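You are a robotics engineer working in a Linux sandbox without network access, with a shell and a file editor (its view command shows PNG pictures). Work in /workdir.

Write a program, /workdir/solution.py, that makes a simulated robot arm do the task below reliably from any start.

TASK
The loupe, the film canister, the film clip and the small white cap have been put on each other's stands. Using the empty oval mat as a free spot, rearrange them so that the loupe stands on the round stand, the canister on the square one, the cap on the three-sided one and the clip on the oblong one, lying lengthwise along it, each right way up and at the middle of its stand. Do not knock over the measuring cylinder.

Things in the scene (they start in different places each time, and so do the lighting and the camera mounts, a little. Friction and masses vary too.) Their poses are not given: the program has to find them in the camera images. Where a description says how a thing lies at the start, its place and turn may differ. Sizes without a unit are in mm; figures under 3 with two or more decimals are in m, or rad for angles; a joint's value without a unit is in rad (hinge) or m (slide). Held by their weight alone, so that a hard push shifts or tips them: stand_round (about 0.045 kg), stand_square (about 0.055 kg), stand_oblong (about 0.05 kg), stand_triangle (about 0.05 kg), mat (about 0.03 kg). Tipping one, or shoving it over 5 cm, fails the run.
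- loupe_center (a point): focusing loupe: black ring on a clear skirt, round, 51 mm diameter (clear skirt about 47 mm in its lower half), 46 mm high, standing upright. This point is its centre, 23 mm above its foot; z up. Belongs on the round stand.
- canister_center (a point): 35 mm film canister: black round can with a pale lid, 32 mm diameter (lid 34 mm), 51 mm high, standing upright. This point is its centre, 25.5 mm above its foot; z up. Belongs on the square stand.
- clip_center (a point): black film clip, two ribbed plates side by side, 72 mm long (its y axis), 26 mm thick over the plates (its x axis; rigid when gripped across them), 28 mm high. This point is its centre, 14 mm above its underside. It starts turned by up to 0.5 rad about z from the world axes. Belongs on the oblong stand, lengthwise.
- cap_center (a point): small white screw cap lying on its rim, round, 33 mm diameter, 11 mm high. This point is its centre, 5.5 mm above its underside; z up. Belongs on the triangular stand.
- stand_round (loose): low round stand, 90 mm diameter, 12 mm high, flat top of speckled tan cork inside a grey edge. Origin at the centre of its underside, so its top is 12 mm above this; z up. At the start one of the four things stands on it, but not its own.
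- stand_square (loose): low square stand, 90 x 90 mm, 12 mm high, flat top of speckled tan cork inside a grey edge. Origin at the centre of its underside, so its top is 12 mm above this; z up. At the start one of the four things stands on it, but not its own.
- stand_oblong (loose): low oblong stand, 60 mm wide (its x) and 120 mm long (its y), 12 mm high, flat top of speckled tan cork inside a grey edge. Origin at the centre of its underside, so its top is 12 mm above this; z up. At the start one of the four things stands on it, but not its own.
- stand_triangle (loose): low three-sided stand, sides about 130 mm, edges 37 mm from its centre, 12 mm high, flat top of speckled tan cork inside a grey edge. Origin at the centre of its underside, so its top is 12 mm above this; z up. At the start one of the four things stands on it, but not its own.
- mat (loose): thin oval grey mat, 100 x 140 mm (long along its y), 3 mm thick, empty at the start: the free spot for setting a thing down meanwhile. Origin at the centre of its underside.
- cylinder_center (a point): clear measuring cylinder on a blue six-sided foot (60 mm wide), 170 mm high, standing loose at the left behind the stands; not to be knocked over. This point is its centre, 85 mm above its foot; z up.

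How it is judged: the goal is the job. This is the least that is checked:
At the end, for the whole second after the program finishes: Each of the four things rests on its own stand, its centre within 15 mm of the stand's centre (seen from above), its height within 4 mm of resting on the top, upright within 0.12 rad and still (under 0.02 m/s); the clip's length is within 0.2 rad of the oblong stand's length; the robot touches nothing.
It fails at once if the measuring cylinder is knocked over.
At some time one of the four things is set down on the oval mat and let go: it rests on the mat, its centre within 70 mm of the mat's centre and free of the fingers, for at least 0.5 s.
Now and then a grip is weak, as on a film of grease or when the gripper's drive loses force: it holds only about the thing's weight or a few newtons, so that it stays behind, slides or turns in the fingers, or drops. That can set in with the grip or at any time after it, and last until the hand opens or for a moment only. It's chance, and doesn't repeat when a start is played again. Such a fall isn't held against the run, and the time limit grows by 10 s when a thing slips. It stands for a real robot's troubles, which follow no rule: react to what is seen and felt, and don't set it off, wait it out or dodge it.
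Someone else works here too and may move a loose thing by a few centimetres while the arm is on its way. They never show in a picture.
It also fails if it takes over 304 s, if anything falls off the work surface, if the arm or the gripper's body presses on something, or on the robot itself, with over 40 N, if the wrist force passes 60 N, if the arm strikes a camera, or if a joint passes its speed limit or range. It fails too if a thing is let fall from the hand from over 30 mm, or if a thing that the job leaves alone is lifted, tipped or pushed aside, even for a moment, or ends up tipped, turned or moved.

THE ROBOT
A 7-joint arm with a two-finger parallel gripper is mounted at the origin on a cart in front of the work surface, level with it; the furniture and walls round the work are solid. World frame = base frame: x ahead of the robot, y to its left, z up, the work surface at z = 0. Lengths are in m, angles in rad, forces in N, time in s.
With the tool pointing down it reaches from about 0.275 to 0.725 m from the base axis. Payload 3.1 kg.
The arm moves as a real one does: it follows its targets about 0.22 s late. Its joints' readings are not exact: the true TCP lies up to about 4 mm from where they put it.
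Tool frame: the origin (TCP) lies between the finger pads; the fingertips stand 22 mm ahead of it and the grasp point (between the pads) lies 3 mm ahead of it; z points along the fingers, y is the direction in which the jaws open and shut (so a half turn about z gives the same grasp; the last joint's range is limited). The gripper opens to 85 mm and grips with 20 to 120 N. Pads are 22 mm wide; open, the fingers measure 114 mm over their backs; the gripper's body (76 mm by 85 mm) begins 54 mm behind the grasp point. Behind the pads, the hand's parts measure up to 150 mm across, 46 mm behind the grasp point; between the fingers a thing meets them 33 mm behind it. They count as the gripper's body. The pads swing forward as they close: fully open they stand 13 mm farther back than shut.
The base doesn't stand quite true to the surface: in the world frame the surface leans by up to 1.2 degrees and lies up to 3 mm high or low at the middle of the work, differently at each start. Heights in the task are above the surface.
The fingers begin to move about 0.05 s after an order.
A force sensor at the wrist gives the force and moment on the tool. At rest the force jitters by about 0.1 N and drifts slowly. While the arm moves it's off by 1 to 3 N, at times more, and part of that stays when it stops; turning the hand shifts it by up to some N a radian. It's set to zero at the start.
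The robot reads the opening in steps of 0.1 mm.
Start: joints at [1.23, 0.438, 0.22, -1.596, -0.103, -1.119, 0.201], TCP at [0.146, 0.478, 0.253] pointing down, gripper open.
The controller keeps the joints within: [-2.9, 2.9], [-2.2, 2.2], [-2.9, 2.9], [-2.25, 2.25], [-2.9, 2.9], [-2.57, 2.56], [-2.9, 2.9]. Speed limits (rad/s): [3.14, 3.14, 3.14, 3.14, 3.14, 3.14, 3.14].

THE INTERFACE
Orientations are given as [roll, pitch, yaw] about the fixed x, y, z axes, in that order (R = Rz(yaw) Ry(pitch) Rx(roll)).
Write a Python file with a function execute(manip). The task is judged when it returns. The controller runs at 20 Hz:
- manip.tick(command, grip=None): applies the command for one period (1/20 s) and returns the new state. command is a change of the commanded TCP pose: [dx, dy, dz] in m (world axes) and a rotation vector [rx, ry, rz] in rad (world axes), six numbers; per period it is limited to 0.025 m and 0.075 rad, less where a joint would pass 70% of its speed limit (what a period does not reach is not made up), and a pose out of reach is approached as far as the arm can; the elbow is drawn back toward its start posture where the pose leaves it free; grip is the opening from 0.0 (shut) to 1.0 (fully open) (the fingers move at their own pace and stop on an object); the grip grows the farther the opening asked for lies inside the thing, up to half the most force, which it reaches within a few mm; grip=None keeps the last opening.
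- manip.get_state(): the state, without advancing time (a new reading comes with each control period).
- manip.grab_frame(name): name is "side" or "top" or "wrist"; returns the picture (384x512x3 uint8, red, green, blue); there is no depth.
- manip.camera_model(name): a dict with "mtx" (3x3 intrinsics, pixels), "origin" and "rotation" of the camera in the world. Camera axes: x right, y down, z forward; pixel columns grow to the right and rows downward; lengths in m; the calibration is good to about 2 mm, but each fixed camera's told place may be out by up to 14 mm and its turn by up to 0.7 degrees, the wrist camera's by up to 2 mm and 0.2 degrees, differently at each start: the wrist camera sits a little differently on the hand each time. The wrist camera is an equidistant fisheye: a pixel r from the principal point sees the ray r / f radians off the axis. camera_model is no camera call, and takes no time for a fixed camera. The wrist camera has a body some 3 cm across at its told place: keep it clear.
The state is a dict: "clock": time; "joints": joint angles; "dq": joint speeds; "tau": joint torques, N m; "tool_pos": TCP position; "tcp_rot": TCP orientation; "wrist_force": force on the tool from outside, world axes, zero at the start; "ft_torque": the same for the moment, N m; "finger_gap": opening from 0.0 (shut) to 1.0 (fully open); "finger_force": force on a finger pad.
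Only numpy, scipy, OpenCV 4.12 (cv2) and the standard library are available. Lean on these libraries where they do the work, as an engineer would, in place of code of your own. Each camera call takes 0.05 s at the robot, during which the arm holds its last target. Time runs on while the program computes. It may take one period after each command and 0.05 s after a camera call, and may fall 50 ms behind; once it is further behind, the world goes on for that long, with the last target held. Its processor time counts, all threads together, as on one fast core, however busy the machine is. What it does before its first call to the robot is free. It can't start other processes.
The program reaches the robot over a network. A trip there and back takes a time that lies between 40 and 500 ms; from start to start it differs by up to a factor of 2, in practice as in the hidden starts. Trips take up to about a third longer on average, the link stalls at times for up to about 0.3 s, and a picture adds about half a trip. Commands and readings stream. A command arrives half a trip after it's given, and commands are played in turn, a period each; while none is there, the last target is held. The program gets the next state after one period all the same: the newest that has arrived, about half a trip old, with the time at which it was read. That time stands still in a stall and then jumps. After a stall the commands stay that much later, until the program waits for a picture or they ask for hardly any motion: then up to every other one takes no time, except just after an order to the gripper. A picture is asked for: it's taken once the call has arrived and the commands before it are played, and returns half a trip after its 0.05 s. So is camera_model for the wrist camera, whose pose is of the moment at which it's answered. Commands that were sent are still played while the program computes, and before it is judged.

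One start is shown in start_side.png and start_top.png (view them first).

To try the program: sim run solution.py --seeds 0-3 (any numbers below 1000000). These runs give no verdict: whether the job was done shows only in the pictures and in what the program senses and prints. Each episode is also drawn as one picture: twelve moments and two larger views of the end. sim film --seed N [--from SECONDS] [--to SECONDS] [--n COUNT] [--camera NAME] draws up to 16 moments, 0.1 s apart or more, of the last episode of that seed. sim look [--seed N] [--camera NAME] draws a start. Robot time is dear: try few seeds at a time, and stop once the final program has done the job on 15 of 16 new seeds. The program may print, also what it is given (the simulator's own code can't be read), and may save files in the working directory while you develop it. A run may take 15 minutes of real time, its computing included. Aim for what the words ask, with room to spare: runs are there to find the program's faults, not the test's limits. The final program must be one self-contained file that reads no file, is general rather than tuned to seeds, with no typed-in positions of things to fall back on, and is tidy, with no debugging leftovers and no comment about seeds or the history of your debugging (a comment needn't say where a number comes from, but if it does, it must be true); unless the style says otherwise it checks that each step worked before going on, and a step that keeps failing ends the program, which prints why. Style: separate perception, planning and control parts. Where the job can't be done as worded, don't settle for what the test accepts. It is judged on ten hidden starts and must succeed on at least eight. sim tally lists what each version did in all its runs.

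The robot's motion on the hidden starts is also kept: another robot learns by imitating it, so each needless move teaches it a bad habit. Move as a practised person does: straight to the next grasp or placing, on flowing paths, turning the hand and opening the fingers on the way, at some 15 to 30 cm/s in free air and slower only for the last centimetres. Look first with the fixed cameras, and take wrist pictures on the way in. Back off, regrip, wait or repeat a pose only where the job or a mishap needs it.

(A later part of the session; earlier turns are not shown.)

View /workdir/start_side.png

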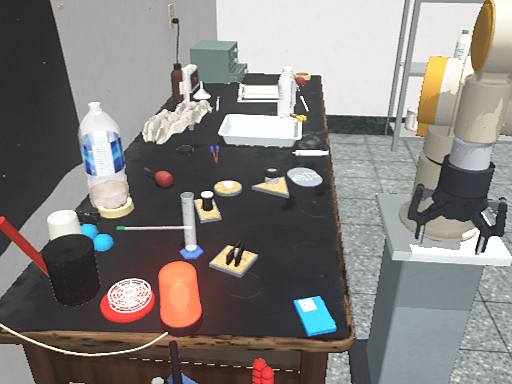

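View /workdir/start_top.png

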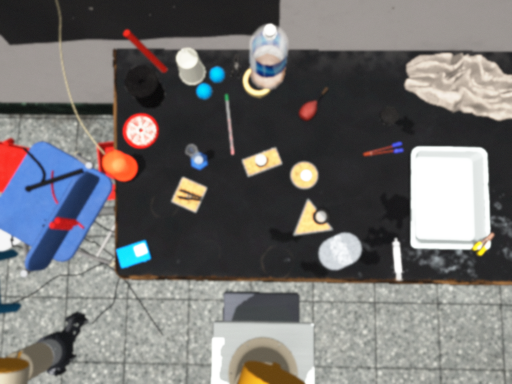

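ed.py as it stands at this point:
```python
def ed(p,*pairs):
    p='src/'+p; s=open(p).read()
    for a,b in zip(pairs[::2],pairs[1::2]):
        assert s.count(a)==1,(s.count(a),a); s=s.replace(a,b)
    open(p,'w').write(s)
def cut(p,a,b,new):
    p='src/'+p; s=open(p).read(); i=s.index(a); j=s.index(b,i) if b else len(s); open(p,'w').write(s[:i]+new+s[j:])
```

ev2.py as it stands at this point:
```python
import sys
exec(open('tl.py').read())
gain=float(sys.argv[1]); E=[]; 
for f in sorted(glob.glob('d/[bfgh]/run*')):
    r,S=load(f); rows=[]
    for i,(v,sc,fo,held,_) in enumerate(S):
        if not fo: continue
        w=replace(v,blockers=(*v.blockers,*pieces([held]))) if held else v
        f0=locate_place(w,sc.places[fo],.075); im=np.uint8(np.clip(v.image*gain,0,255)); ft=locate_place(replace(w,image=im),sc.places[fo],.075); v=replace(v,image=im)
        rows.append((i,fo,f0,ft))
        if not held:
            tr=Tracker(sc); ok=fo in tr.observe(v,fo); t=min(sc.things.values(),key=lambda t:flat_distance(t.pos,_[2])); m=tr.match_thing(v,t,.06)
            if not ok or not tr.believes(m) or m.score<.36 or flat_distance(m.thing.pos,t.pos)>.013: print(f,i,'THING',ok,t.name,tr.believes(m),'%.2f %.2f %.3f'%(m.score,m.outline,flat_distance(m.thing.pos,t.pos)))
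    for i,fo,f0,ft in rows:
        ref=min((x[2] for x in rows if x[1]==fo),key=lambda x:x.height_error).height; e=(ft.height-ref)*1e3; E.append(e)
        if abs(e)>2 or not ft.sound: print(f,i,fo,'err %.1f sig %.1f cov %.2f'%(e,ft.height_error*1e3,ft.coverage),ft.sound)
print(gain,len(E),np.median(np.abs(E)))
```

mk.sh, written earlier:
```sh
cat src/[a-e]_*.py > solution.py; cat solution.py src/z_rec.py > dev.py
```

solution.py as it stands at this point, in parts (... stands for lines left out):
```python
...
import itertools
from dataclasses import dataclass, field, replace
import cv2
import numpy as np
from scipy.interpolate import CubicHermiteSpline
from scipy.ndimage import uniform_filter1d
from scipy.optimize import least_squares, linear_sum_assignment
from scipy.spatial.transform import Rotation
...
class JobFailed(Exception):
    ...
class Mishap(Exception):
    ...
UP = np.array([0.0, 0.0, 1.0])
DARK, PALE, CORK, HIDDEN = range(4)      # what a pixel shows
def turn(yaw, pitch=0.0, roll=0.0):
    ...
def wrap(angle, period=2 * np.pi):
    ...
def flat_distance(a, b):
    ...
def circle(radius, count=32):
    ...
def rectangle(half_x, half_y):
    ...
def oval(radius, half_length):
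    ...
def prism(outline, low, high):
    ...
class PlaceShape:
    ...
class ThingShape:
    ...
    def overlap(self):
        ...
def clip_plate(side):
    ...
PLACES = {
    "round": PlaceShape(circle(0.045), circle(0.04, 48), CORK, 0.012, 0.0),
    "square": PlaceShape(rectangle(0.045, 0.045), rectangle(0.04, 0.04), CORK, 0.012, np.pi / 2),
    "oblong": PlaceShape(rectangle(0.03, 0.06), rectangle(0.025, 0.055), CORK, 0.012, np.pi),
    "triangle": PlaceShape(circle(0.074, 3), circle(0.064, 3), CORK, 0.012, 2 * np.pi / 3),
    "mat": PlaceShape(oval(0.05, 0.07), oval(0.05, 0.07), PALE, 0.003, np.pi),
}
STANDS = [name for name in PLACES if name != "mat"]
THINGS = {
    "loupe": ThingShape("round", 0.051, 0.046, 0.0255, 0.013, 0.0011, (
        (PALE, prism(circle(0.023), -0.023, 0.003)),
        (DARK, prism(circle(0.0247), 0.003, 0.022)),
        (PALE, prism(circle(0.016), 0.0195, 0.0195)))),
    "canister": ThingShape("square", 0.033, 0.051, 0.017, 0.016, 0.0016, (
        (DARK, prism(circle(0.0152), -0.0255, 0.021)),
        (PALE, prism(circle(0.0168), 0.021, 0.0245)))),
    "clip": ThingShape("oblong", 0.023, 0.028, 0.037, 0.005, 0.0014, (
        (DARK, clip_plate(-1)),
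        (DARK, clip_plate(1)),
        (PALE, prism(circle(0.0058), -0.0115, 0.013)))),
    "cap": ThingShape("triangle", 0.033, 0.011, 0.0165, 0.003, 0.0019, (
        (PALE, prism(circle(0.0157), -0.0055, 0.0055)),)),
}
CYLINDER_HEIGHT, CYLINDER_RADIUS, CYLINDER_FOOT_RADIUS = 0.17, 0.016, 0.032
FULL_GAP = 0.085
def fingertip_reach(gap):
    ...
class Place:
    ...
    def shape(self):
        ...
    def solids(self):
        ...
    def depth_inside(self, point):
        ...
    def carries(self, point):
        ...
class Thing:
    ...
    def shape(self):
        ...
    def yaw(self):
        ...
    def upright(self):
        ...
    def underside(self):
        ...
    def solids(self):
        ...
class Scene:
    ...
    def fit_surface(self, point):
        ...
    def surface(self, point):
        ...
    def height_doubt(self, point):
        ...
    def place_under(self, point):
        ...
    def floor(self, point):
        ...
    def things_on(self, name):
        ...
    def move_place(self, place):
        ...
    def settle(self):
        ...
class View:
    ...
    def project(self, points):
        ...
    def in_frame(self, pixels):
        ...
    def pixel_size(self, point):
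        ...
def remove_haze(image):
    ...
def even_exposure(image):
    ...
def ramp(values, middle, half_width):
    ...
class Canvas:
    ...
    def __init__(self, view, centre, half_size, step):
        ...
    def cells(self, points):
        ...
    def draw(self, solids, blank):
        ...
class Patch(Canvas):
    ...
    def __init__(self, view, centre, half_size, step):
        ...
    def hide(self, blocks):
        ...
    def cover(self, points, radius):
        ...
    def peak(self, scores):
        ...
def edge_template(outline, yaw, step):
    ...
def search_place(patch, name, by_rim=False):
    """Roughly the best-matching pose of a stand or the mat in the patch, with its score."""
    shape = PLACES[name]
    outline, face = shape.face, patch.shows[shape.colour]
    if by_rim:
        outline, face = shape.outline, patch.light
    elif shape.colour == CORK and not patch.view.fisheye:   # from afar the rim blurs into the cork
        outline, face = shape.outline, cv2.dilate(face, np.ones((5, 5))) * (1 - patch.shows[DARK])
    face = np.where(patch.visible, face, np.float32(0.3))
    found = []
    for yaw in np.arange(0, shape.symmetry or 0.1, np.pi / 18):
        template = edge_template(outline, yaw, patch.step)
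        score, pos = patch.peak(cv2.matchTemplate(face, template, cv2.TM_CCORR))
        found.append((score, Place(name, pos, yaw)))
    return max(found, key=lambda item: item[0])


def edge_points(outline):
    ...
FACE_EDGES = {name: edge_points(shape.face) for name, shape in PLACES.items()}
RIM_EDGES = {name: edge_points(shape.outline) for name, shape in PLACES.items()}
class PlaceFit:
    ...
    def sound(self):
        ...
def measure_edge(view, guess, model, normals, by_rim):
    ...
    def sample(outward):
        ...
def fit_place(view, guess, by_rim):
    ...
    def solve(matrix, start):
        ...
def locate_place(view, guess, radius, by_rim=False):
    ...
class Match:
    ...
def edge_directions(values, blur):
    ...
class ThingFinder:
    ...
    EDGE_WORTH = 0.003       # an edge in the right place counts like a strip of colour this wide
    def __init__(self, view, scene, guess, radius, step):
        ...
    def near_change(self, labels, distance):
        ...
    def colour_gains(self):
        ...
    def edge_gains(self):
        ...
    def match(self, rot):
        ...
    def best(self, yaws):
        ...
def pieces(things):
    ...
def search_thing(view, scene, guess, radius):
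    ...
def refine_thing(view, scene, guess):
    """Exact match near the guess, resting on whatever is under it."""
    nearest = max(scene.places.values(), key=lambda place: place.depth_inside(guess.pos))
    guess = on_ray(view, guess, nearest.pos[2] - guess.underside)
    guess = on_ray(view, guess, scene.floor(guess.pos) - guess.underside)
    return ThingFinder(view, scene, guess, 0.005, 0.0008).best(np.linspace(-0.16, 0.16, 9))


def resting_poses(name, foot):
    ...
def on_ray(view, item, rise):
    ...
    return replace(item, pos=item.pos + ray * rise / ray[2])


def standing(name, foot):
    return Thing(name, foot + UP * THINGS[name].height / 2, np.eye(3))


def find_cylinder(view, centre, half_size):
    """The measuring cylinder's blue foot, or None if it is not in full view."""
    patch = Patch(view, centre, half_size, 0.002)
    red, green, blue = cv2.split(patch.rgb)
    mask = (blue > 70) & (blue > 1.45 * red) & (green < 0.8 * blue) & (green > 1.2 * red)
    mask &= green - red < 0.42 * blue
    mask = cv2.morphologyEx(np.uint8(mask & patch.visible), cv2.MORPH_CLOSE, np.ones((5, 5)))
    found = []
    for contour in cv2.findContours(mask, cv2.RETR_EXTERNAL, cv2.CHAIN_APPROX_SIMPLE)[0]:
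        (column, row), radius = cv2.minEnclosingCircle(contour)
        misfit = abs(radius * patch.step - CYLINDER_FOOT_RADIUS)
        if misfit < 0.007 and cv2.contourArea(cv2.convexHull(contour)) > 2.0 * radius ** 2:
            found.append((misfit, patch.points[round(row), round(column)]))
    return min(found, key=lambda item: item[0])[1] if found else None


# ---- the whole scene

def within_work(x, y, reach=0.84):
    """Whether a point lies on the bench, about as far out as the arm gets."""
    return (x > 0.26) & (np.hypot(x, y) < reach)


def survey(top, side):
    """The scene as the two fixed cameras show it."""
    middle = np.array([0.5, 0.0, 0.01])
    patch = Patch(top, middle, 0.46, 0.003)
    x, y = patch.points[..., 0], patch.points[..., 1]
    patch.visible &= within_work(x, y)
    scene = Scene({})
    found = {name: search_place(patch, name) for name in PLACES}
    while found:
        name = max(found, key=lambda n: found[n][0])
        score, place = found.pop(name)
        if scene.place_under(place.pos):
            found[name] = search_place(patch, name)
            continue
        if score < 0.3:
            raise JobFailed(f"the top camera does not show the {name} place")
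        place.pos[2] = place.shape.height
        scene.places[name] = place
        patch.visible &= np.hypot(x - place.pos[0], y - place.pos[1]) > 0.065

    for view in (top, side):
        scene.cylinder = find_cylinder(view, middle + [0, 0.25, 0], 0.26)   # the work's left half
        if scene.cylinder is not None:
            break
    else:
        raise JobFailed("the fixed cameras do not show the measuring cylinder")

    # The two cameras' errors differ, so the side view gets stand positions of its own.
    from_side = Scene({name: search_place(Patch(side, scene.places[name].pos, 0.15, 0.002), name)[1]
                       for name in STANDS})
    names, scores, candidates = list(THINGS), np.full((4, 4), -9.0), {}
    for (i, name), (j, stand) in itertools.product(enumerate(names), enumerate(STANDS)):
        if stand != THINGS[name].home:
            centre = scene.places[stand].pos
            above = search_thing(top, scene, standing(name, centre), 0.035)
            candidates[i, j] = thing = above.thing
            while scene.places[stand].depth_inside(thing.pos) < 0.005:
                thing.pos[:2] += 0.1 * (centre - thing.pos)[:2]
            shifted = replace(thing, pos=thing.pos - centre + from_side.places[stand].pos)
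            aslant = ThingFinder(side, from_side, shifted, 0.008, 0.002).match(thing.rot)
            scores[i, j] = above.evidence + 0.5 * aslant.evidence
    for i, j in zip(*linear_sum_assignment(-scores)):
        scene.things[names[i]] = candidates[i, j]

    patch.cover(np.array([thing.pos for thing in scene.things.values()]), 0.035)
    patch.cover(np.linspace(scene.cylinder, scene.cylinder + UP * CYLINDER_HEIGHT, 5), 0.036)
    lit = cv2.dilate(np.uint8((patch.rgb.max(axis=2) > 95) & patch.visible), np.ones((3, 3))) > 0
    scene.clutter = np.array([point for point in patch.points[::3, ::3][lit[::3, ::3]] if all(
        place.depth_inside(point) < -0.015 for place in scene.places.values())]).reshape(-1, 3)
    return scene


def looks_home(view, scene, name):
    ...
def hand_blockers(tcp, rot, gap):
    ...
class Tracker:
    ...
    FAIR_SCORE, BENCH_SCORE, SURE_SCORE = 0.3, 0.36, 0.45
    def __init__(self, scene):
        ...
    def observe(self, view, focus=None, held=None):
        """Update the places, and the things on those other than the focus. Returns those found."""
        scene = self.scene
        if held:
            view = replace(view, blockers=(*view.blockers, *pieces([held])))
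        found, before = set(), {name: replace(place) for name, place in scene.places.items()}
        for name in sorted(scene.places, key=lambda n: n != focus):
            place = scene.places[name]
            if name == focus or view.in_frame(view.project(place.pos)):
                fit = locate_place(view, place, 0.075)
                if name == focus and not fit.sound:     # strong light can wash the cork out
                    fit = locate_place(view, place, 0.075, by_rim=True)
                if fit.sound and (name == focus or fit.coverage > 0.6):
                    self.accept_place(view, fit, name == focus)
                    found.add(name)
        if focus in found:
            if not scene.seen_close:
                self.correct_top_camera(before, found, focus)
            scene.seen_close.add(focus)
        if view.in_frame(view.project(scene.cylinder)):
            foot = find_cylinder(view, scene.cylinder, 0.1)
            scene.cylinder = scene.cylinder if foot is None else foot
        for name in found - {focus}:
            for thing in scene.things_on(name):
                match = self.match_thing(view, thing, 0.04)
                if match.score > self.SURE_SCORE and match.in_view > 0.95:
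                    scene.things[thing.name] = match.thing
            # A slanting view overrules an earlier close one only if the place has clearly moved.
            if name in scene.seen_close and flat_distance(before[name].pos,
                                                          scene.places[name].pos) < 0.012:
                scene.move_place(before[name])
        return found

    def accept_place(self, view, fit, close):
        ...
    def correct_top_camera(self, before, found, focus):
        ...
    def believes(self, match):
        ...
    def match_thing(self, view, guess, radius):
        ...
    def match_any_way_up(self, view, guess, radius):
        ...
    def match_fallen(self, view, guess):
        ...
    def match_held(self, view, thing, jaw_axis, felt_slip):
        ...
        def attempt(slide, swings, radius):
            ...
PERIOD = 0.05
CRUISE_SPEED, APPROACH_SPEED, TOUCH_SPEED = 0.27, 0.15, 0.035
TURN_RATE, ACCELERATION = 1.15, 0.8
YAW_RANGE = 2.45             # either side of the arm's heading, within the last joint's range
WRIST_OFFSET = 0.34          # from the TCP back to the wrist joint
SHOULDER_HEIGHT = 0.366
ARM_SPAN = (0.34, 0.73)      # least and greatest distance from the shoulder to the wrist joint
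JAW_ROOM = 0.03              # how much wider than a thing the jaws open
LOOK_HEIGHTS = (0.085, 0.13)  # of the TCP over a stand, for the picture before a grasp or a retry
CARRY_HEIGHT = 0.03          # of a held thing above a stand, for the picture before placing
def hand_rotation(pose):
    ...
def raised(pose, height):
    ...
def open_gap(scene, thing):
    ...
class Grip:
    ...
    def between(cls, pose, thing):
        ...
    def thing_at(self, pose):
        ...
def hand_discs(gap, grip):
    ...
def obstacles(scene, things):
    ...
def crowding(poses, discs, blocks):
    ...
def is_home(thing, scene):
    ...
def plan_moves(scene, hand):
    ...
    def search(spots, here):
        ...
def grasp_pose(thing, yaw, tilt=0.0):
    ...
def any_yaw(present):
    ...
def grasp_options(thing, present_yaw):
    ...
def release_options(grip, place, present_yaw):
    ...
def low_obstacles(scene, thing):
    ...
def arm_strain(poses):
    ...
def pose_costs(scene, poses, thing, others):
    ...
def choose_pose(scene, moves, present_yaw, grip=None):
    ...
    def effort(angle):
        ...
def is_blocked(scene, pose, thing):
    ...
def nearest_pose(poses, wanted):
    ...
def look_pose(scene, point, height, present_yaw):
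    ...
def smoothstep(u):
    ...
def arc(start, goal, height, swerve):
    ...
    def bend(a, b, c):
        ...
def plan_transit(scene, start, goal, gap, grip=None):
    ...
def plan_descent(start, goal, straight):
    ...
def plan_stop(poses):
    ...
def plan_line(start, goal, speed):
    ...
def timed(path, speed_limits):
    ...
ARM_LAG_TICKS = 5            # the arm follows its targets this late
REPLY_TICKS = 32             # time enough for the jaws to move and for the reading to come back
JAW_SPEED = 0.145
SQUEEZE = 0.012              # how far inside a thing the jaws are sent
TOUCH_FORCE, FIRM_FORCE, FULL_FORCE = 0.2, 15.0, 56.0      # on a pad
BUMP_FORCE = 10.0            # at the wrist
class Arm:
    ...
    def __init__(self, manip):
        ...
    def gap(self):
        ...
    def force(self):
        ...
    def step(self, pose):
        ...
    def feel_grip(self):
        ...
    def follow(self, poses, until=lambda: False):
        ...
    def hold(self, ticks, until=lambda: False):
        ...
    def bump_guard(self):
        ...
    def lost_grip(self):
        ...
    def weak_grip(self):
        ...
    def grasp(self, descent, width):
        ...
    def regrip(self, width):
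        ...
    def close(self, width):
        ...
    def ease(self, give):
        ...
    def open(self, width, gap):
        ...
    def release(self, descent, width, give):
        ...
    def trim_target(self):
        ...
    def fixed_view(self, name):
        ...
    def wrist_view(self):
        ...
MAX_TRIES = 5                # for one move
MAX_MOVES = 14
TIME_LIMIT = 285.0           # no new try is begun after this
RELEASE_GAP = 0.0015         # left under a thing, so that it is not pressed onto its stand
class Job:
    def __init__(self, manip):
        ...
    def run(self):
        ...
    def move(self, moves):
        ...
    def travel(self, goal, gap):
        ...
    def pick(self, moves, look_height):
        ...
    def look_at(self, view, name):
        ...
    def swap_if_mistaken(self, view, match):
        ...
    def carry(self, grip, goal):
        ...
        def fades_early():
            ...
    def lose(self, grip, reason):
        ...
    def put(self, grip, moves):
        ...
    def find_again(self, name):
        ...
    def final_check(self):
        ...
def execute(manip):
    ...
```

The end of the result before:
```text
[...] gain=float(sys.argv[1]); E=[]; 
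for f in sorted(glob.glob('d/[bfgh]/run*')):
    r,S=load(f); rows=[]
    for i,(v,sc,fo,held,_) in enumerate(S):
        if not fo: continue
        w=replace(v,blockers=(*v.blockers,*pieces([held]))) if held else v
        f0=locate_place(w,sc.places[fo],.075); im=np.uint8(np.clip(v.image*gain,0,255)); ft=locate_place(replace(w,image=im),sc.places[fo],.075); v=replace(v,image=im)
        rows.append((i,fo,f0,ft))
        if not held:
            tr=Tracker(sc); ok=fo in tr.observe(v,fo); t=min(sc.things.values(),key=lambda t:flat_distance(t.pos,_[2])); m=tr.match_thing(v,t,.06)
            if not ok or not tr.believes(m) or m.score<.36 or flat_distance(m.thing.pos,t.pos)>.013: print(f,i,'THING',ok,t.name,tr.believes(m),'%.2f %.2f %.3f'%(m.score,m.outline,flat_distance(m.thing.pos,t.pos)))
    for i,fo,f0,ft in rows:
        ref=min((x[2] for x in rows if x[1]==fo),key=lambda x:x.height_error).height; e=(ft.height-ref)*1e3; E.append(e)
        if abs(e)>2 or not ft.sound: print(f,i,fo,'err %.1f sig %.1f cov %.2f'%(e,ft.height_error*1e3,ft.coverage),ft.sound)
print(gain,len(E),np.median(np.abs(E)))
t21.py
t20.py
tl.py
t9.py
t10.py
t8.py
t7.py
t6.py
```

```bash
cd /workdir; sed -n 130,181p solution.py; ls d/lk | head; ls d/lk | wc -l; grep -l "lk" *.py; cat t10.py; ls d/f d/i d/e d/b| wc -l
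```

```text

@dataclass
class Place:
    """A stand or the mat; pos is the middle of its top."""
    name: str
    pos: np.ndarray
    yaw: float

    @property
    def shape(self):
        return PLACES[self.name]

    def solids(self):
        rot = turn(self.yaw)
        return [(PALE, prism(self.shape.outline, -self.shape.height, 0) @ rot.T + self.pos),
                (self.shape.colour, prism(self.shape.face, 0, 0) @ rot.T + self.pos)]

    def depth_inside(self, point):
        """How far the point lies inside the outline, seen from above; negative outside."""
        x, y, _ = 1000 * (point - self.pos) @ turn(self.yaw)
        return cv2.pointPolygonTest(np.float32(1000 * self.shape.outline), (x, y), True) / 1000

    def carries(self, point):
        """Whether a thing centred there is on top; one beside it would be a radius away."""
        return self.depth_inside(point) > -0.007


@dataclass
class Thing:
    """One of the four things; pos is its centre."""
    name: str
    pos: np.ndarray
    rot: np.ndarray

    @property
    def shape(self):
        return THINGS[self.name]

    @property
    def yaw(self):
        return float(np.arctan2(-self.rot[0, 1], self.rot[1, 1]))

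    @property
    def upright(self):
        return self.rot[2, 2] > 0.7

    @property
    def underside(self):
        return min(corners[:, 2].min() for _, corners in self.solids())

    def solids(self):
        return [(colour, corners @ self.rot.T + self.pos) for colour, corners in self.shape.parts]
200.png
201.png
202.png
203.png
204.png
205.png
206.png
207.png
208.png
209.png
60
t7.py
tl.py
exec(open('tl.py').read())
def deh(image,sig,pw):
    light=(np.float32(image)/255)**2.2
    small=cv2.resize(light,None,fx=.25,fy=.25,interpolation=cv2.INTER_AREA)
    glow=cv2.GaussianBlur(small**pw,(0,0),sig/4)
    bench=cv2.erode(np.uint8(small[...,1]<.15),np.ones((3,3)))>0; bench[70:]=0
    K=[];R=[]
    for c in range(3):
        g=glow[...,c][bench]; y=small[...,c][bench]; A=np.c_[g,g*0+1]; x=np.linalg.lstsq(A,y,rcond=None)[0]; K.append(x[0]); R.append((A@x-y).std())
    return np.round(K,2),round(float(R[0]*1e3),1)
for f,i in [('4108204',8),('4108204',2),('4108204',0),('4108204',9),('4313203',6),('4313203',7),('4136232',10),('3881023',11)]:
    v=load(f)[1][i][0]; print(f,i)
    for pw in(1,3): print('  ',*[deh(v.image,s,pw) for s in(10,16,24,36)])
35
```

```bash
cd /workdir; cat t7.py; cat > t22.py <<'E'
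exec(open('tl.py').read())
r,S=load('d/run_4144284.pkl'); v,sc,fo,held,_=S[4]; tr=Tracker(sc); tr.observe(v,fo,held)
g=sc.things['canister']; P=sc.places[fo]
def sh(n,m): print(n,m.thing.pos,'sc %.2f ev %.5f out %.2f in %.4f'%(m.score,m.evidence,m.outline,P.depth_inside(m.thing.pos)))
print(g.pos,P.depth_inside(g.pos))
sh('ref',refine_thing(v,sc,g)); ro=search_thing(v,sc,g,.06); sh('rough',ro); sh('ref2',refine_thing(v,sc,ro.thing))
r=pickle.load(open('d/run_3916950.pkl','rb')); ims=[]
for k in (0,1):
    v=View(**r['views'][k][0]); p=Patch(v,[.5,.25,.01],.26,.002); red,green,blue=cv2.split(p.rgb)
    mask = (blue > 70) & (blue > 1.45 * red) & (green < 0.8 * blue) & (green > 1.2 * red)&(green - red < 0.42 * blue)
    ims+=[cv2.resize(np.uint8(x),None,fx=2,fy=2,interpolation=0) for x in (p.rgb,np.dstack([mask*255]*3))]
sheet(ims,2)
E
python3 t22.py
```

View /workdir/d/m.png

```text
exec(open('tl.py').read())
ims=[]
for f,I in (('4313203',(1,2,8,13)),('3881023',(3,8,11,12)),('3967593',(1,11)),('4190602',(4,5))):
    r,S=load(f)
    for i in I:
        v,sc,fo,held,_=S[i]; tr=Tracker(sc); objs=[]
        if fo:
            w=replace(v,blockers=(*v.blockers,*pieces([held]))) if held else v
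            ft=locate_place(w,sc.places[fo],.075); print(f,i,fo,'cov %.2f firm %.3f h %.4f e %.4f'%(ft.coverage,ft.firmness,ft.height,ft.height_error)); objs=[ft.place]
        tr.observe(v,fo,held)
        if held: m=tr.match_held(v,held,hand_rotation(_[2]).apply([0,1,0]))
        else: m=tr.match_thing(v,min(sc.things.values(),key=lambda t:flat_distance(t.pos,_[2])),.05)
        print('   ',m.score); ims.append(crop(v,objs+[m.thing],blk=True))
    for j,(c,g,s) in enumerate(r['log']):
        if s['wrist_force'][2]>15 and s['wrist_force'][2]>=max(l[2]['wrist_force'][2] for l in r['log'][j-10:j+10]): print('F',f,s['clock'],g*85,s['finger_gap']*85,s['wrist_force'])
sheet(ims)
[ 0.4824 -0.0767  0.0361] 0.008122001786227639
ref [ 0.488  -0.0711  0.0361] sc 0.32 ev 0.00060 out 0.10 in 0.0002
rough [ 0.4904 -0.0627  0.0361] sc 0.59 ev 0.00106 out 0.10 in -0.0075
ref2 [ 0.486  -0.0719  0.0236] sc 0.71 ev 0.00118 out 0.29 in 0.0022
```

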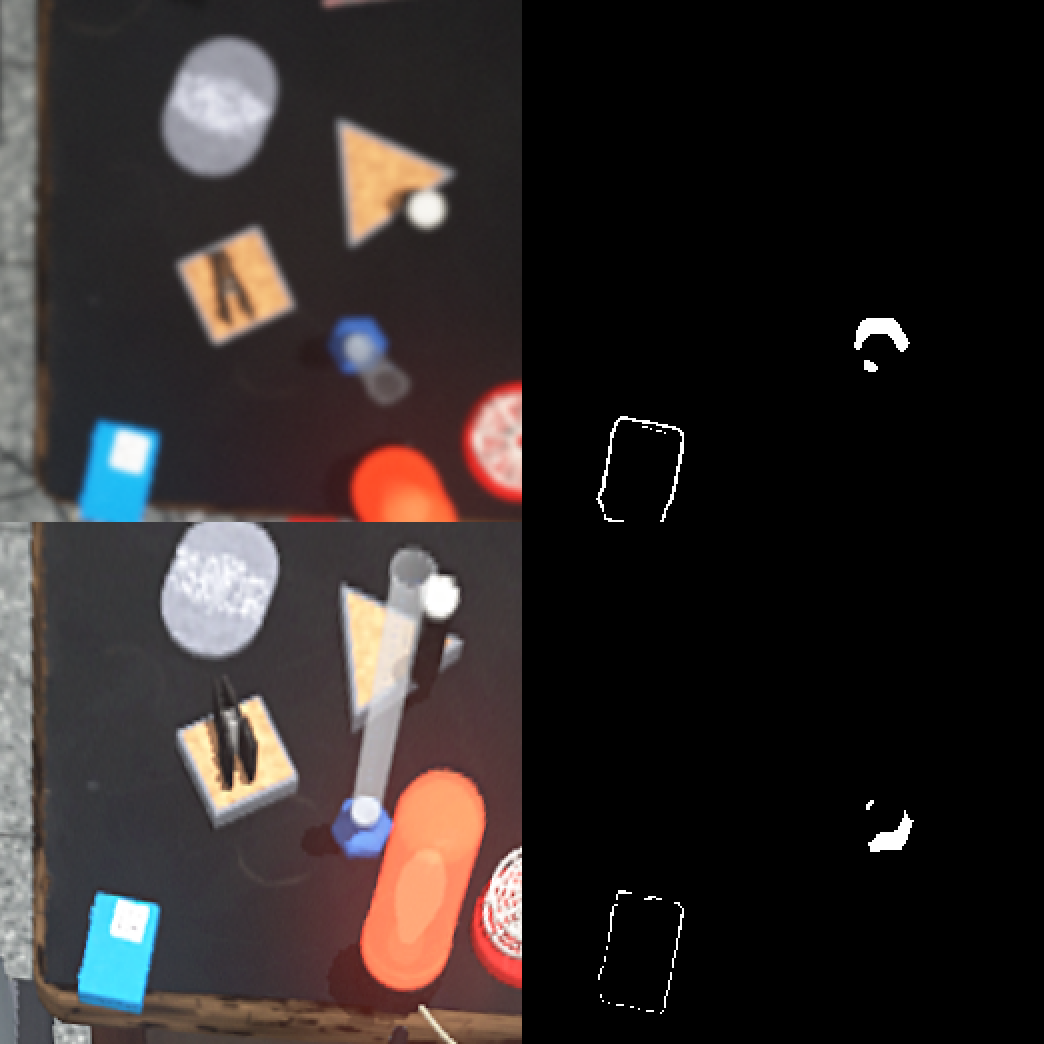

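```bash
cd /workdir; sim film --seed 301 --from 24.5 --to 28.4 --n 12 --camera wrist; cat > t23.py <<'E'
exec(open('tl.py').read())
r,S=load('d/run_4144284.pkl'); ims=[]
c=S[4][1].places['triangle'].pos
for k in range(7):
    v=View(**r['views'][k][0]); u=np.int32(v.project(c)); h=40 if k<2 else 70
    im=cv2.copyMakeBorder(v.image,300,300,300,300,0); ims.append(cv2.resize(im[u[1]+300-h:u[1]+300+h,u[0]+300-h:u[0]+300+h],(400,400),interpolation=cv2.INTER_CUBIC))
sheet(ims)
E
python3 t23.py
```

View /workdir/d/m.png

View /workdir/pics/part_5_301.png

```text
picture: /workdir/pics/part_5_301.png
```

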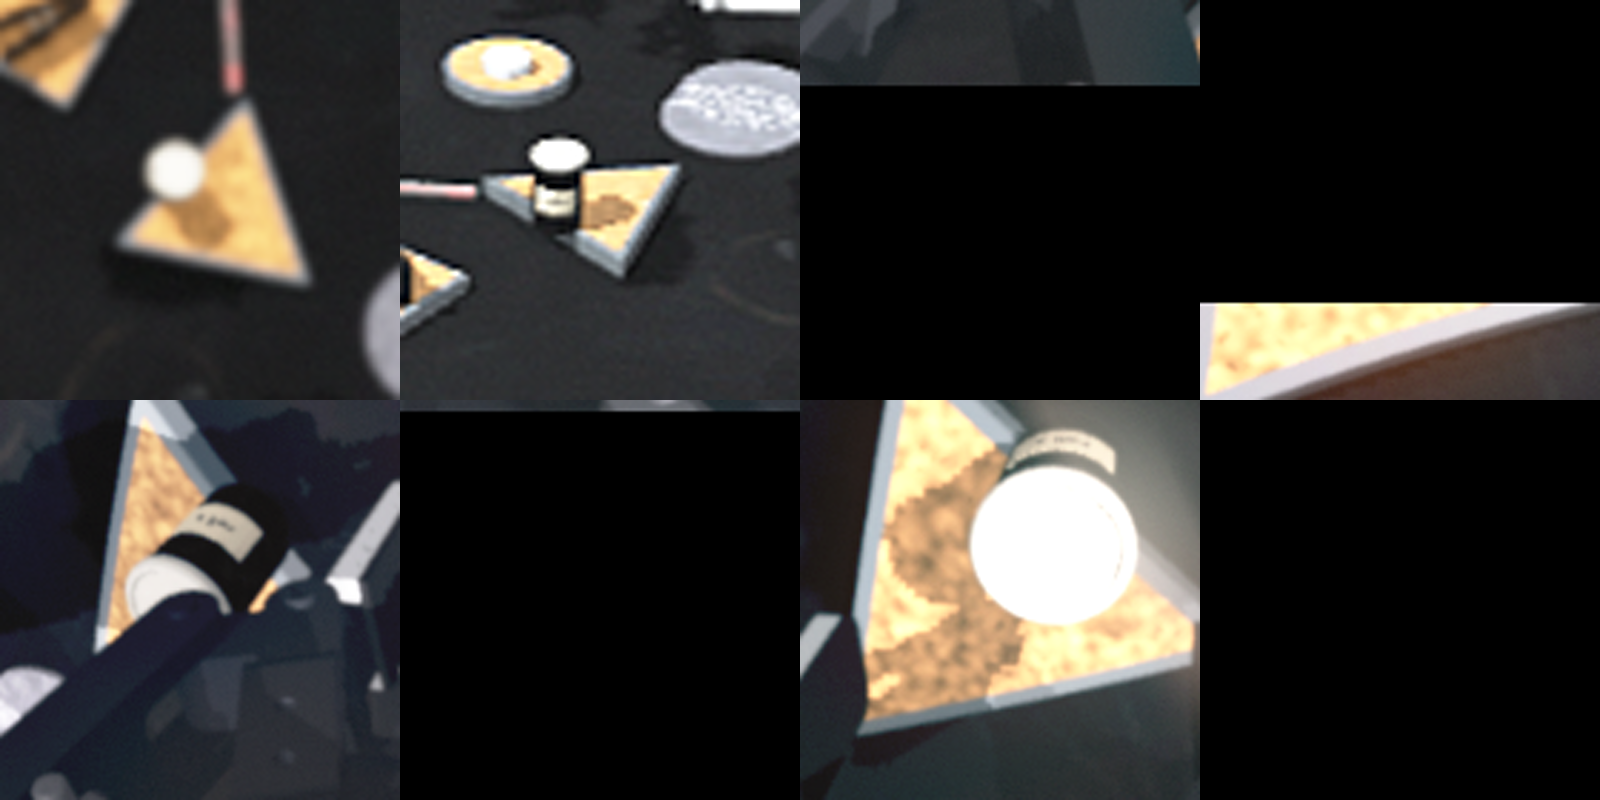

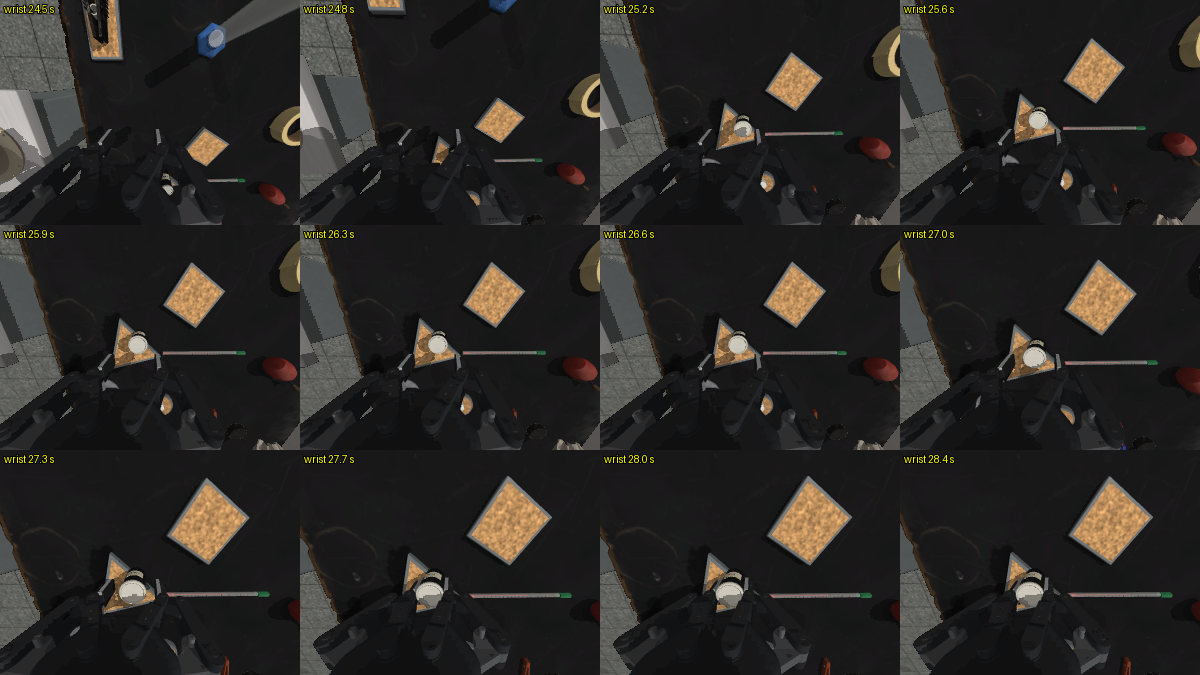

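```bash
cd /workdir; cp solution.py d/prev.py; python3 - <<'E'
from ed import *
ed('a_head.py',"self.depth_inside(point) > -0.007","self.depth_inside(point) > -0.012")
ed('b_perc.py',"""    guess = on_ray(view, guess, nearest.pos[2] - guess.underside)
    guess = on_ray(view, guess, scene.floor(guess.pos) - guess.underside)
""","""    on_top, beside = [on_ray(view, guess, floor - guess.underside)
                      for floor in (nearest.pos[2], scene.surface(guess.pos))]
    guess = on_top if nearest.carries(on_top.pos) or nearest.carries(beside.pos) else beside
""","depth_inside(thing.pos) < 0.005:","depth_inside(thing.pos) < 0:",
"find_cylinder(view, middle + [0, 0.25, 0], 0.26)   #","find_cylinder(view, middle + [0, 0.25, 0], 0.26, 0.45)  #",
"find_cylinder(view, scene.cylinder, 0.1)","find_cylinder(view, scene.cylinder, 0.1, 0.6)")
cut('b_perc.py','def find_cylinder','# ---- the whole scene','''def find_cylinder(view, centre, half_size, least_score):
    """The measuring cylinder's foot, a blue ring round the tube, or None if it does not show."""
    patch = Patch(view, centre, half_size, 0.002)
    red, green, blue = cv2.split(patch.rgb)
    is_blue = ramp(blue - np.maximum(red, green), 20, 8) * (green - red < blue - green) * patch.visible
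    distance = np.hypot(*np.mgrid[-22:23, -22:23]) * patch.step
    foot = (distance > CYLINDER_RADIUS) & (distance < 0.85 * CYLINDER_FOOT_RADIUS)
    around = (distance > CYLINDER_FOOT_RADIUS) & (distance < 22 * patch.step)
    template = np.float32(foot / foot.sum() - around / around.sum())
    score, pos = patch.peak(cv2.matchTemplate(is_blue, template, cv2.TM_CCORR))
    return pos if score > least_score else None


''')
E
sh mk.sh; awk 'length>104' solution.py; python3 t22.py
mkdir -p d/lk2; time (for s in $(seq 400 479); do for c in top side; do p=$(sim look --seed $s --camera $c | awk '{print $2}'); mv $p d/lk2/${s}_$c.png; done; done)
```

```text
[ 0.4824 -0.0767  0.0361] 0.008122001786227639
ref [ 0.488  -0.0711  0.0361] sc 0.32 ev 0.00060 out 0.10 in 0.0002
rough [ 0.4904 -0.0627  0.0361] sc 0.59 ev 0.00106 out 0.10 in -0.0075
ref2 [ 0.4888 -0.0667  0.0361] sc 0.67 ev 0.00113 out 0.27 in -0.0035

real	3m22.589s
user	0m4.038s
sys	0m1.167s
```

```bash
cd /workdir; cat > t24.py <<'E'
exec(open('tl.py').read())
import importlib.util,sys
sp=importlib.util.spec_from_file_location('prev','d/prev.py'); prev=importlib.util.module_from_spec(sp); sys.modules['prev']=prev; sp.loader.exec_module(prev)
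r=pickle.load(open('d/run_3916950.pkl','rb')); top,side=[View(**r['views'][k][0]) for k in (0,1)]
pk=Patch.peak; last=[]
def peak(s,sc):
    b=pk(s,sc); _,_,_,c=cv2.minMaxLoc(sc); s2=cv2.circle(sc.copy(),c,25,0,-1); last[:]=[b[0],s2.max()]; return b
Patch.peak=peak
C=np.array([.5,.25,.01]); A=[]
vs=[(f,replace(top,image=cv2.imread(f)[...,::-1].copy())) for f in sorted(glob.glob('d/lk/*.png')+glob.glob('d/lk2/*top.png'))]
runs=sorted(glob.glob('d/[bfi]/run*')+glob.glob('d/run*'))
vs+=[(f,View(**pickle.load(open(f,'rb'))['views'][0][0])) for f in runs]
for f,v in vs:
    a=find_cylinder(v,C,.26,0); b=prev.find_cylinder(v,C,.26); A.append([*last,*a[:2]])
    if b is None or flat_distance(a,b)>.006 or last[0]<.6: print(f,np.round(last,2),a,b)
A=np.array(A); print(A.min(0),A.max(0),np.median(A,0))
n=0;m=0
for f in runs:
    for i,(v,sc,fo,held,_) in enumerate(load(f)[1]):
        if v.in_frame(v.project(sc.cylinder)):
            a=find_cylinder(v,sc.cylinder,.1,.6); b=prev.find_cylinder(v,sc.cylinder,.1); n+=a is not None; m+=b is not None
            if a is not None and flat_distance(a,sc.cylinder if b is None else b)>.008: print(f,i,last,a,b,sc.cylinder)
print(n,m)
E
python3 t24.py; python3 ev2.py 1 | grep -v " err "
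```

```text
d/lk2/401_top.png [0.95 0.12] [0.608 0.356 0.01 ] None
d/lk2/408_top.png [0.94 0.02] [0.53  0.408 0.01 ] None
d/run_3916950.pkl [0.94 0.02] [0.596 0.332 0.01 ] None
[0.7571 0.     0.498  0.168 ] [0.9942 0.2261 0.704  0.424 ] [0.9298 0.0089 0.586  0.308 ]
47 62
1.0 206 0.07998928768293556
```

```bash
cd /workdir; cat > t25.py <<'E'
exec(open('tl.py').read())
r=pickle.load(open('d/run_3916950.pkl','rb')); top,side=[View(**r['views'][k][0]) for k in (0,1)]
ims=[]
for s in range(400,480):
    t,sd=[replace(v,image=cv2.imread(f'd/lk2/{s}_{c}.png')[...,::-1].copy()) for v,c in((top,'top'),(side,'side'))]
    try: sc=survey(t,sd)
    except Exception as e: print(s,repr(e)); continue
    row=[]
    big=cv2.copyMakeBorder(ov(t,[*sc.things.values(),sc.places['mat']]),50,50,50,50,0)
    for o in [sc.things[n] for n in THINGS]+[sc.places['mat']]:
        u=np.int32(t.project(o.pos)*2)+50; h=50 if o.name=='mat' else 36; row.append(cv2.resize(big[u[1]-h:u[1]+h,u[0]-h:u[0]+h],(72,72)))
    im=np.hstack(row); cv2.putText(im,str(s),(0,10),0,.4,(255,255,0)); ims.append(im)
sheet(ims,4)
E
python3 t25.py
```

View /workdir/d/m.png

```text
432 JobFailed('the top camera does not show the square place')
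```

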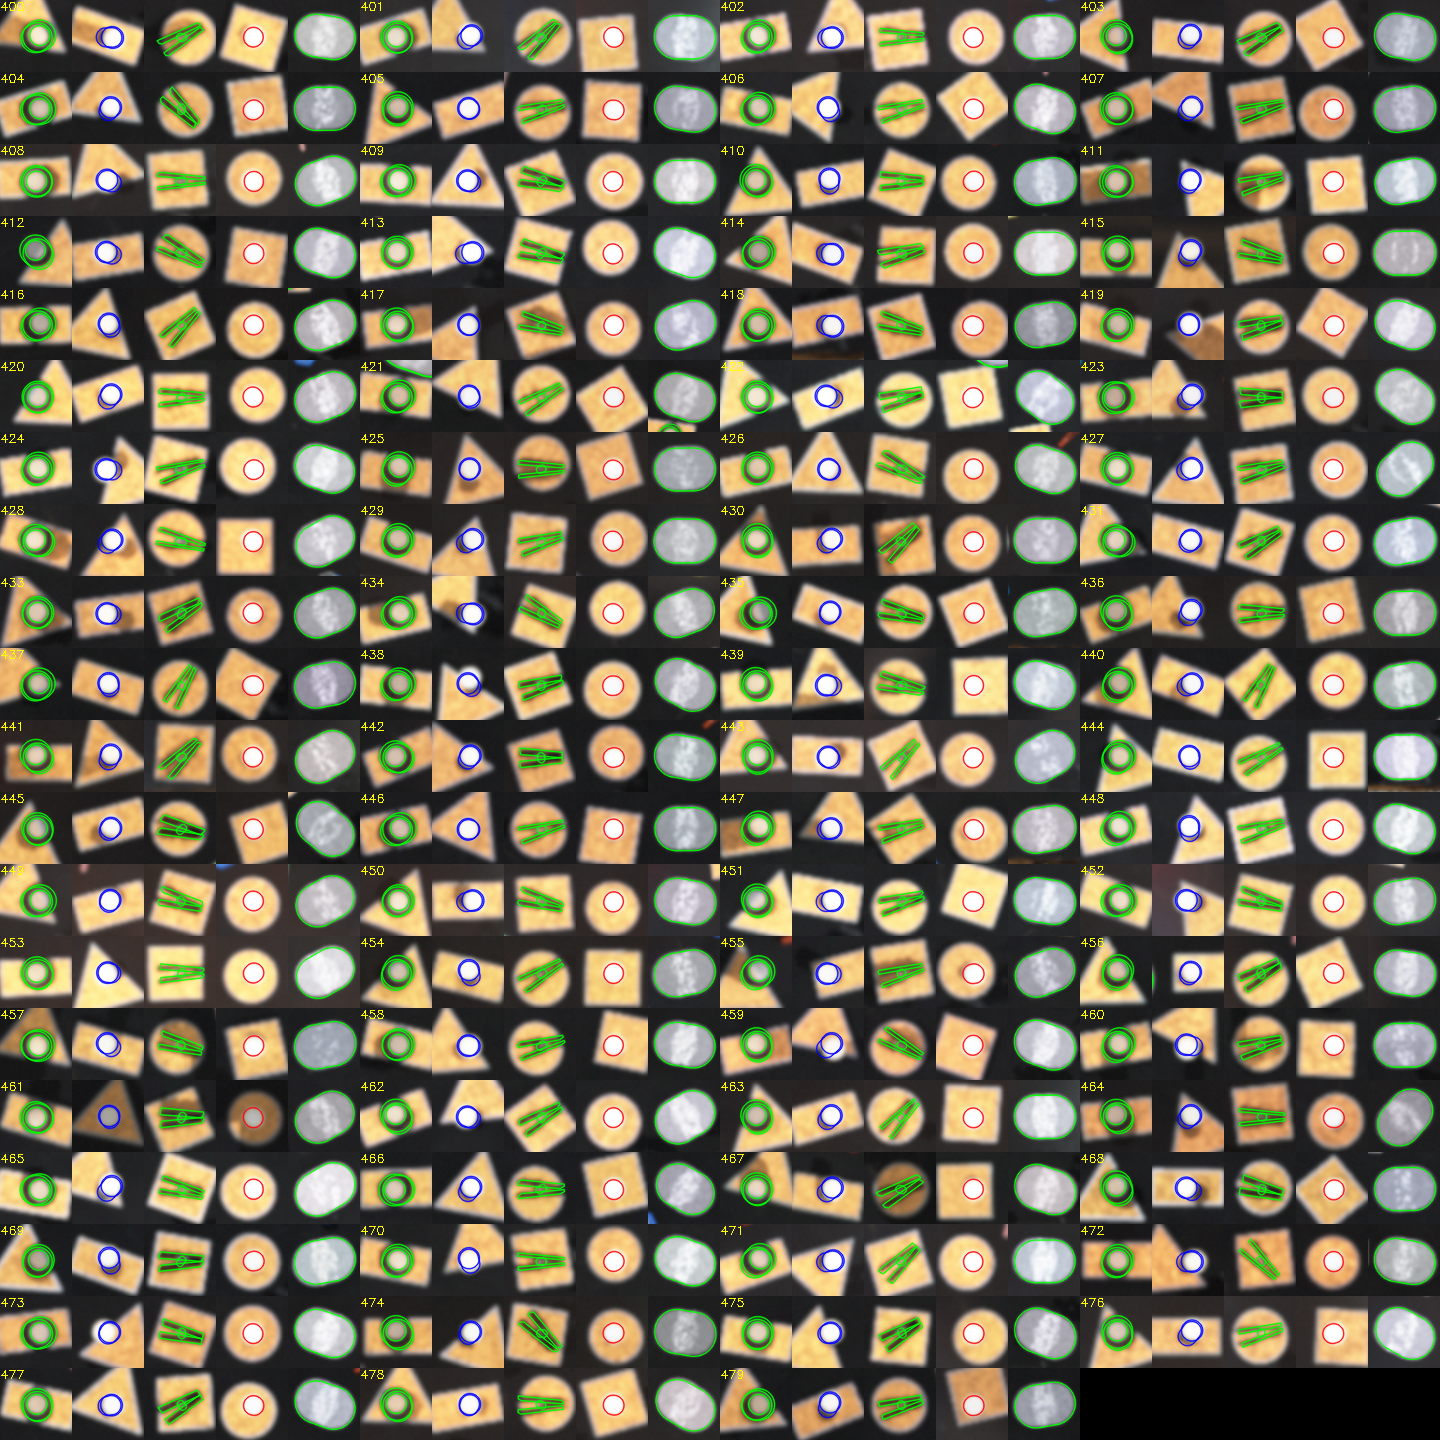

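```bash
cd /workdir; cat > t26.py <<'E'
exec(open('tl.py').read())
r=pickle.load(open('d/run_3916950.pkl','rb')); top,side=[View(**r['views'][k][0]) for k in (0,1)]
ims=[];R=[]
for s in range(400,480):
    t,sd=[replace(v,image=cv2.imread(f'd/lk2/{s}_{c}.png')[...,::-1].copy()) for v,c in((top,'top'),(side,'side'))]
    if s==432:
        p=Patch(t,[.5,0,.01],.46,.003); p.visible&=within_work(p.points[...,0],p.points[...,1]); print({n:(round(search_place(p,n)[0],2),search_place(p,n)[1].pos) for n in PLACES})
        ims+=[cv2.resize(np.uint8(x),(400,400)) for x in (p.rgb,np.dstack([p.shows[k]*255 for k in (CORK,PALE,DARK)]))]; continue
    sc=survey(t,sd); P=sc.places['triangle']; th,=sc.things_on('triangle'); m=search_thing(t,sc,th,.02).thing
    R.append((round(P.depth_inside(m.pos)*1e3),s,th.name,((m.pos-P.pos)[:2]*1e3).round().tolist(),sd,search_place(Patch(sd,P.pos,.17,.002),'triangle')[1].pos))
R.sort(key=lambda r:r[:2]); print([r[:4] for r in R[:14]])
for r in R[:6]:
    u=np.int32(r[4].project(r[5])); ims.append(cv2.resize(r[4].image[u[1]-35:u[1]+35,u[0]-35:u[0]+35],(400,400),interpolation=2))
sheet(ims,4)
E
python3 t26.py
```

View /workdir/d/m.png

```text
{'round': (0.74, array([ 0.641, -0.285,  0.01 ])), 'square': (0.45, array([ 0.641, -0.285,  0.01 ])), 'oblong': (0.62, array([0.386, 0.21 , 0.01 ])), 'triangle': (0.56, array([0.449, 0.006, 0.01 ])), 'mat': (0.77, array([0.683, 0.114, 0.01 ]))}
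[(-10, 459, 'canister', [-48.0, -4.0]), (-8, 473, 'canister', [25.0, 41.0]), (-7, 438, 'canister', [39.0, -20.0]), (-5, 408, 'canister', [-38.0, -16.0]), (-4, 470, 'canister', [-44.0, 12.0]), (-2, 406, 'canister', [-20.0, -36.0]), (-1, 424, 'canister', [16.0, 36.0]), (-1, 458, 'canister', [6.0, -40.0]), (-1, 462, 'canister', [-38.0, 12.0]), (-1, 475, 'canister', [27.0, -31.0]), (0, 419, 'canister', [28.0, 32.0]), (0, 421, 'canister', [-38.0, 8.0]), (0, 460, 'canister', [-44.0, -2.0]), (1, 412, 'loupe', [14.0, 34.0])]
```

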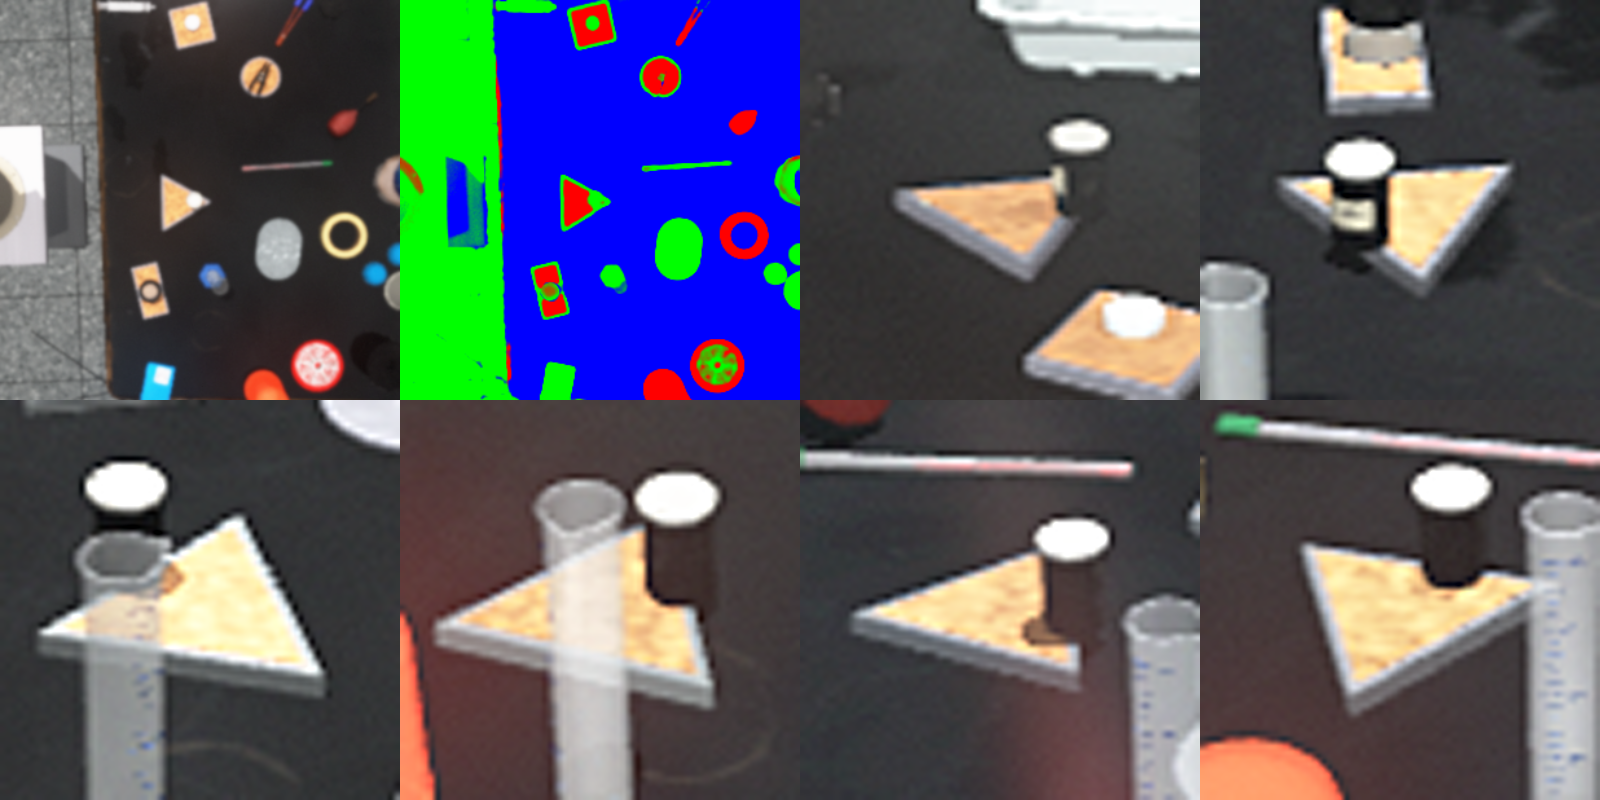

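```bash
cd /workdir; cp solution.py d/prev.py; python3 - <<'E'
from ed import *
ed('a_head.py',"self.depth_inside(point) > -0.012","self.depth_inside(point) > -0.015")
ed('b_perc.py',"Patch(top, middle, 0.46, 0.003)","Patch(top, middle, 0.57, 0.003)",
"standing(name, centre), 0.035)","standing(name, centre), 0.045)",
"""        outline, face = shape.outline, cv2.dilate(face, np.ones((5, 5))) * (1 - patch.shows[DARK])
""","""        tan = face * (patch.rgb[..., 1] > 0.58 * patch.rgb[..., 0])     # as against orange or red
        outline, face = shape.outline, cv2.dilate(tan, np.ones((5, 5))) * (1 - patch.shows[DARK])
""")
E
sh mk.sh; cat > t27.py <<'E'
exec(open('tl.py').read())
import importlib.util,sys
sp=importlib.util.spec_from_file_location('prev','d/prev.py'); prev=importlib.util.module_from_spec(sp); sys.modules['prev']=prev; sp.loader.exec_module(prev)
r=pickle.load(open('d/run_3916950.pkl','rb')); top,side=[View(**r['views'][k][0]) for k in (0,1)]
vs=[(s,*[replace(v,image=cv2.imread(f'd/lk2/{s}_{c}.png')[...,::-1].copy()) for v,c in((top,'top'),(side,'side'))]) for s in range(400,480)]
for f in sorted(glob.glob('d/[bfi]/run*')+glob.glob('d/run*')):
    V_=pickle.load(open(f,'rb'))['views']; vs.append((f,View(**V_[0][0]),View(**V_[1][0])))
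P=[];T=[];M=[]
for s,t,sd in vs:
    t0=time.time(); a=survey(t,sd); T.append(time.time()-t0); P+=[[*p.pos[:2],np.hypot(*p.pos[:2])] for p in a.places.values()]
    p=Patch(t,[.5,0,.01],.57,.003); x,y=p.points[...,0],p.points[...,1]; p.visible&=within_work(x,y)
    own=[search_place(Patch(t,a.places[n].pos,.1,.003),n)[0] for n in PLACES]
    for q in a.places.values(): p.visible&=np.hypot(x-q.pos[0],y-q.pos[1])>.08
    M.append(own+[search_place(p,n)[0] for n in PLACES])
    plan_moves(a,np.array([.146,.478,.253,1.2,0]))
    try: b=prev.survey(t,sd)
    except Exception as e: print(s,'prev failed'); continue
    for d,e in((a.places,b.places),(a.things,b.things)):
        for n in d:
            if flat_distance(d[n].pos,e[n].pos)>.007: print(s,n,d[n].pos,e[n].pos)
print(np.min(P,0),np.max(P,0),np.median(T)); M=np.array(M); print(M[:,:5].min(0),M[:,5:].max(0),(M[:,:5]-M[:,5:]).min(0))
E
python3 t27.py
```

```text
432 prev failed
476 clip [0.488 0.039 0.026] [ 0.492 -0.003  0.026]
d/f/run_3626795.pkl canister [0.511  0.298  0.0375] [0.503  0.302  0.0375]
[ 0.347  -0.405   0.4121] [0.734  0.372  0.7389] 0.41757822036743164
[0.5122 0.612  0.5284 0.505  0.5382] [0.4158 0.4287 0.3416 0.3176 0.319 ] [0.1328 0.2919 0.2734 0.1874 0.2649]
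```

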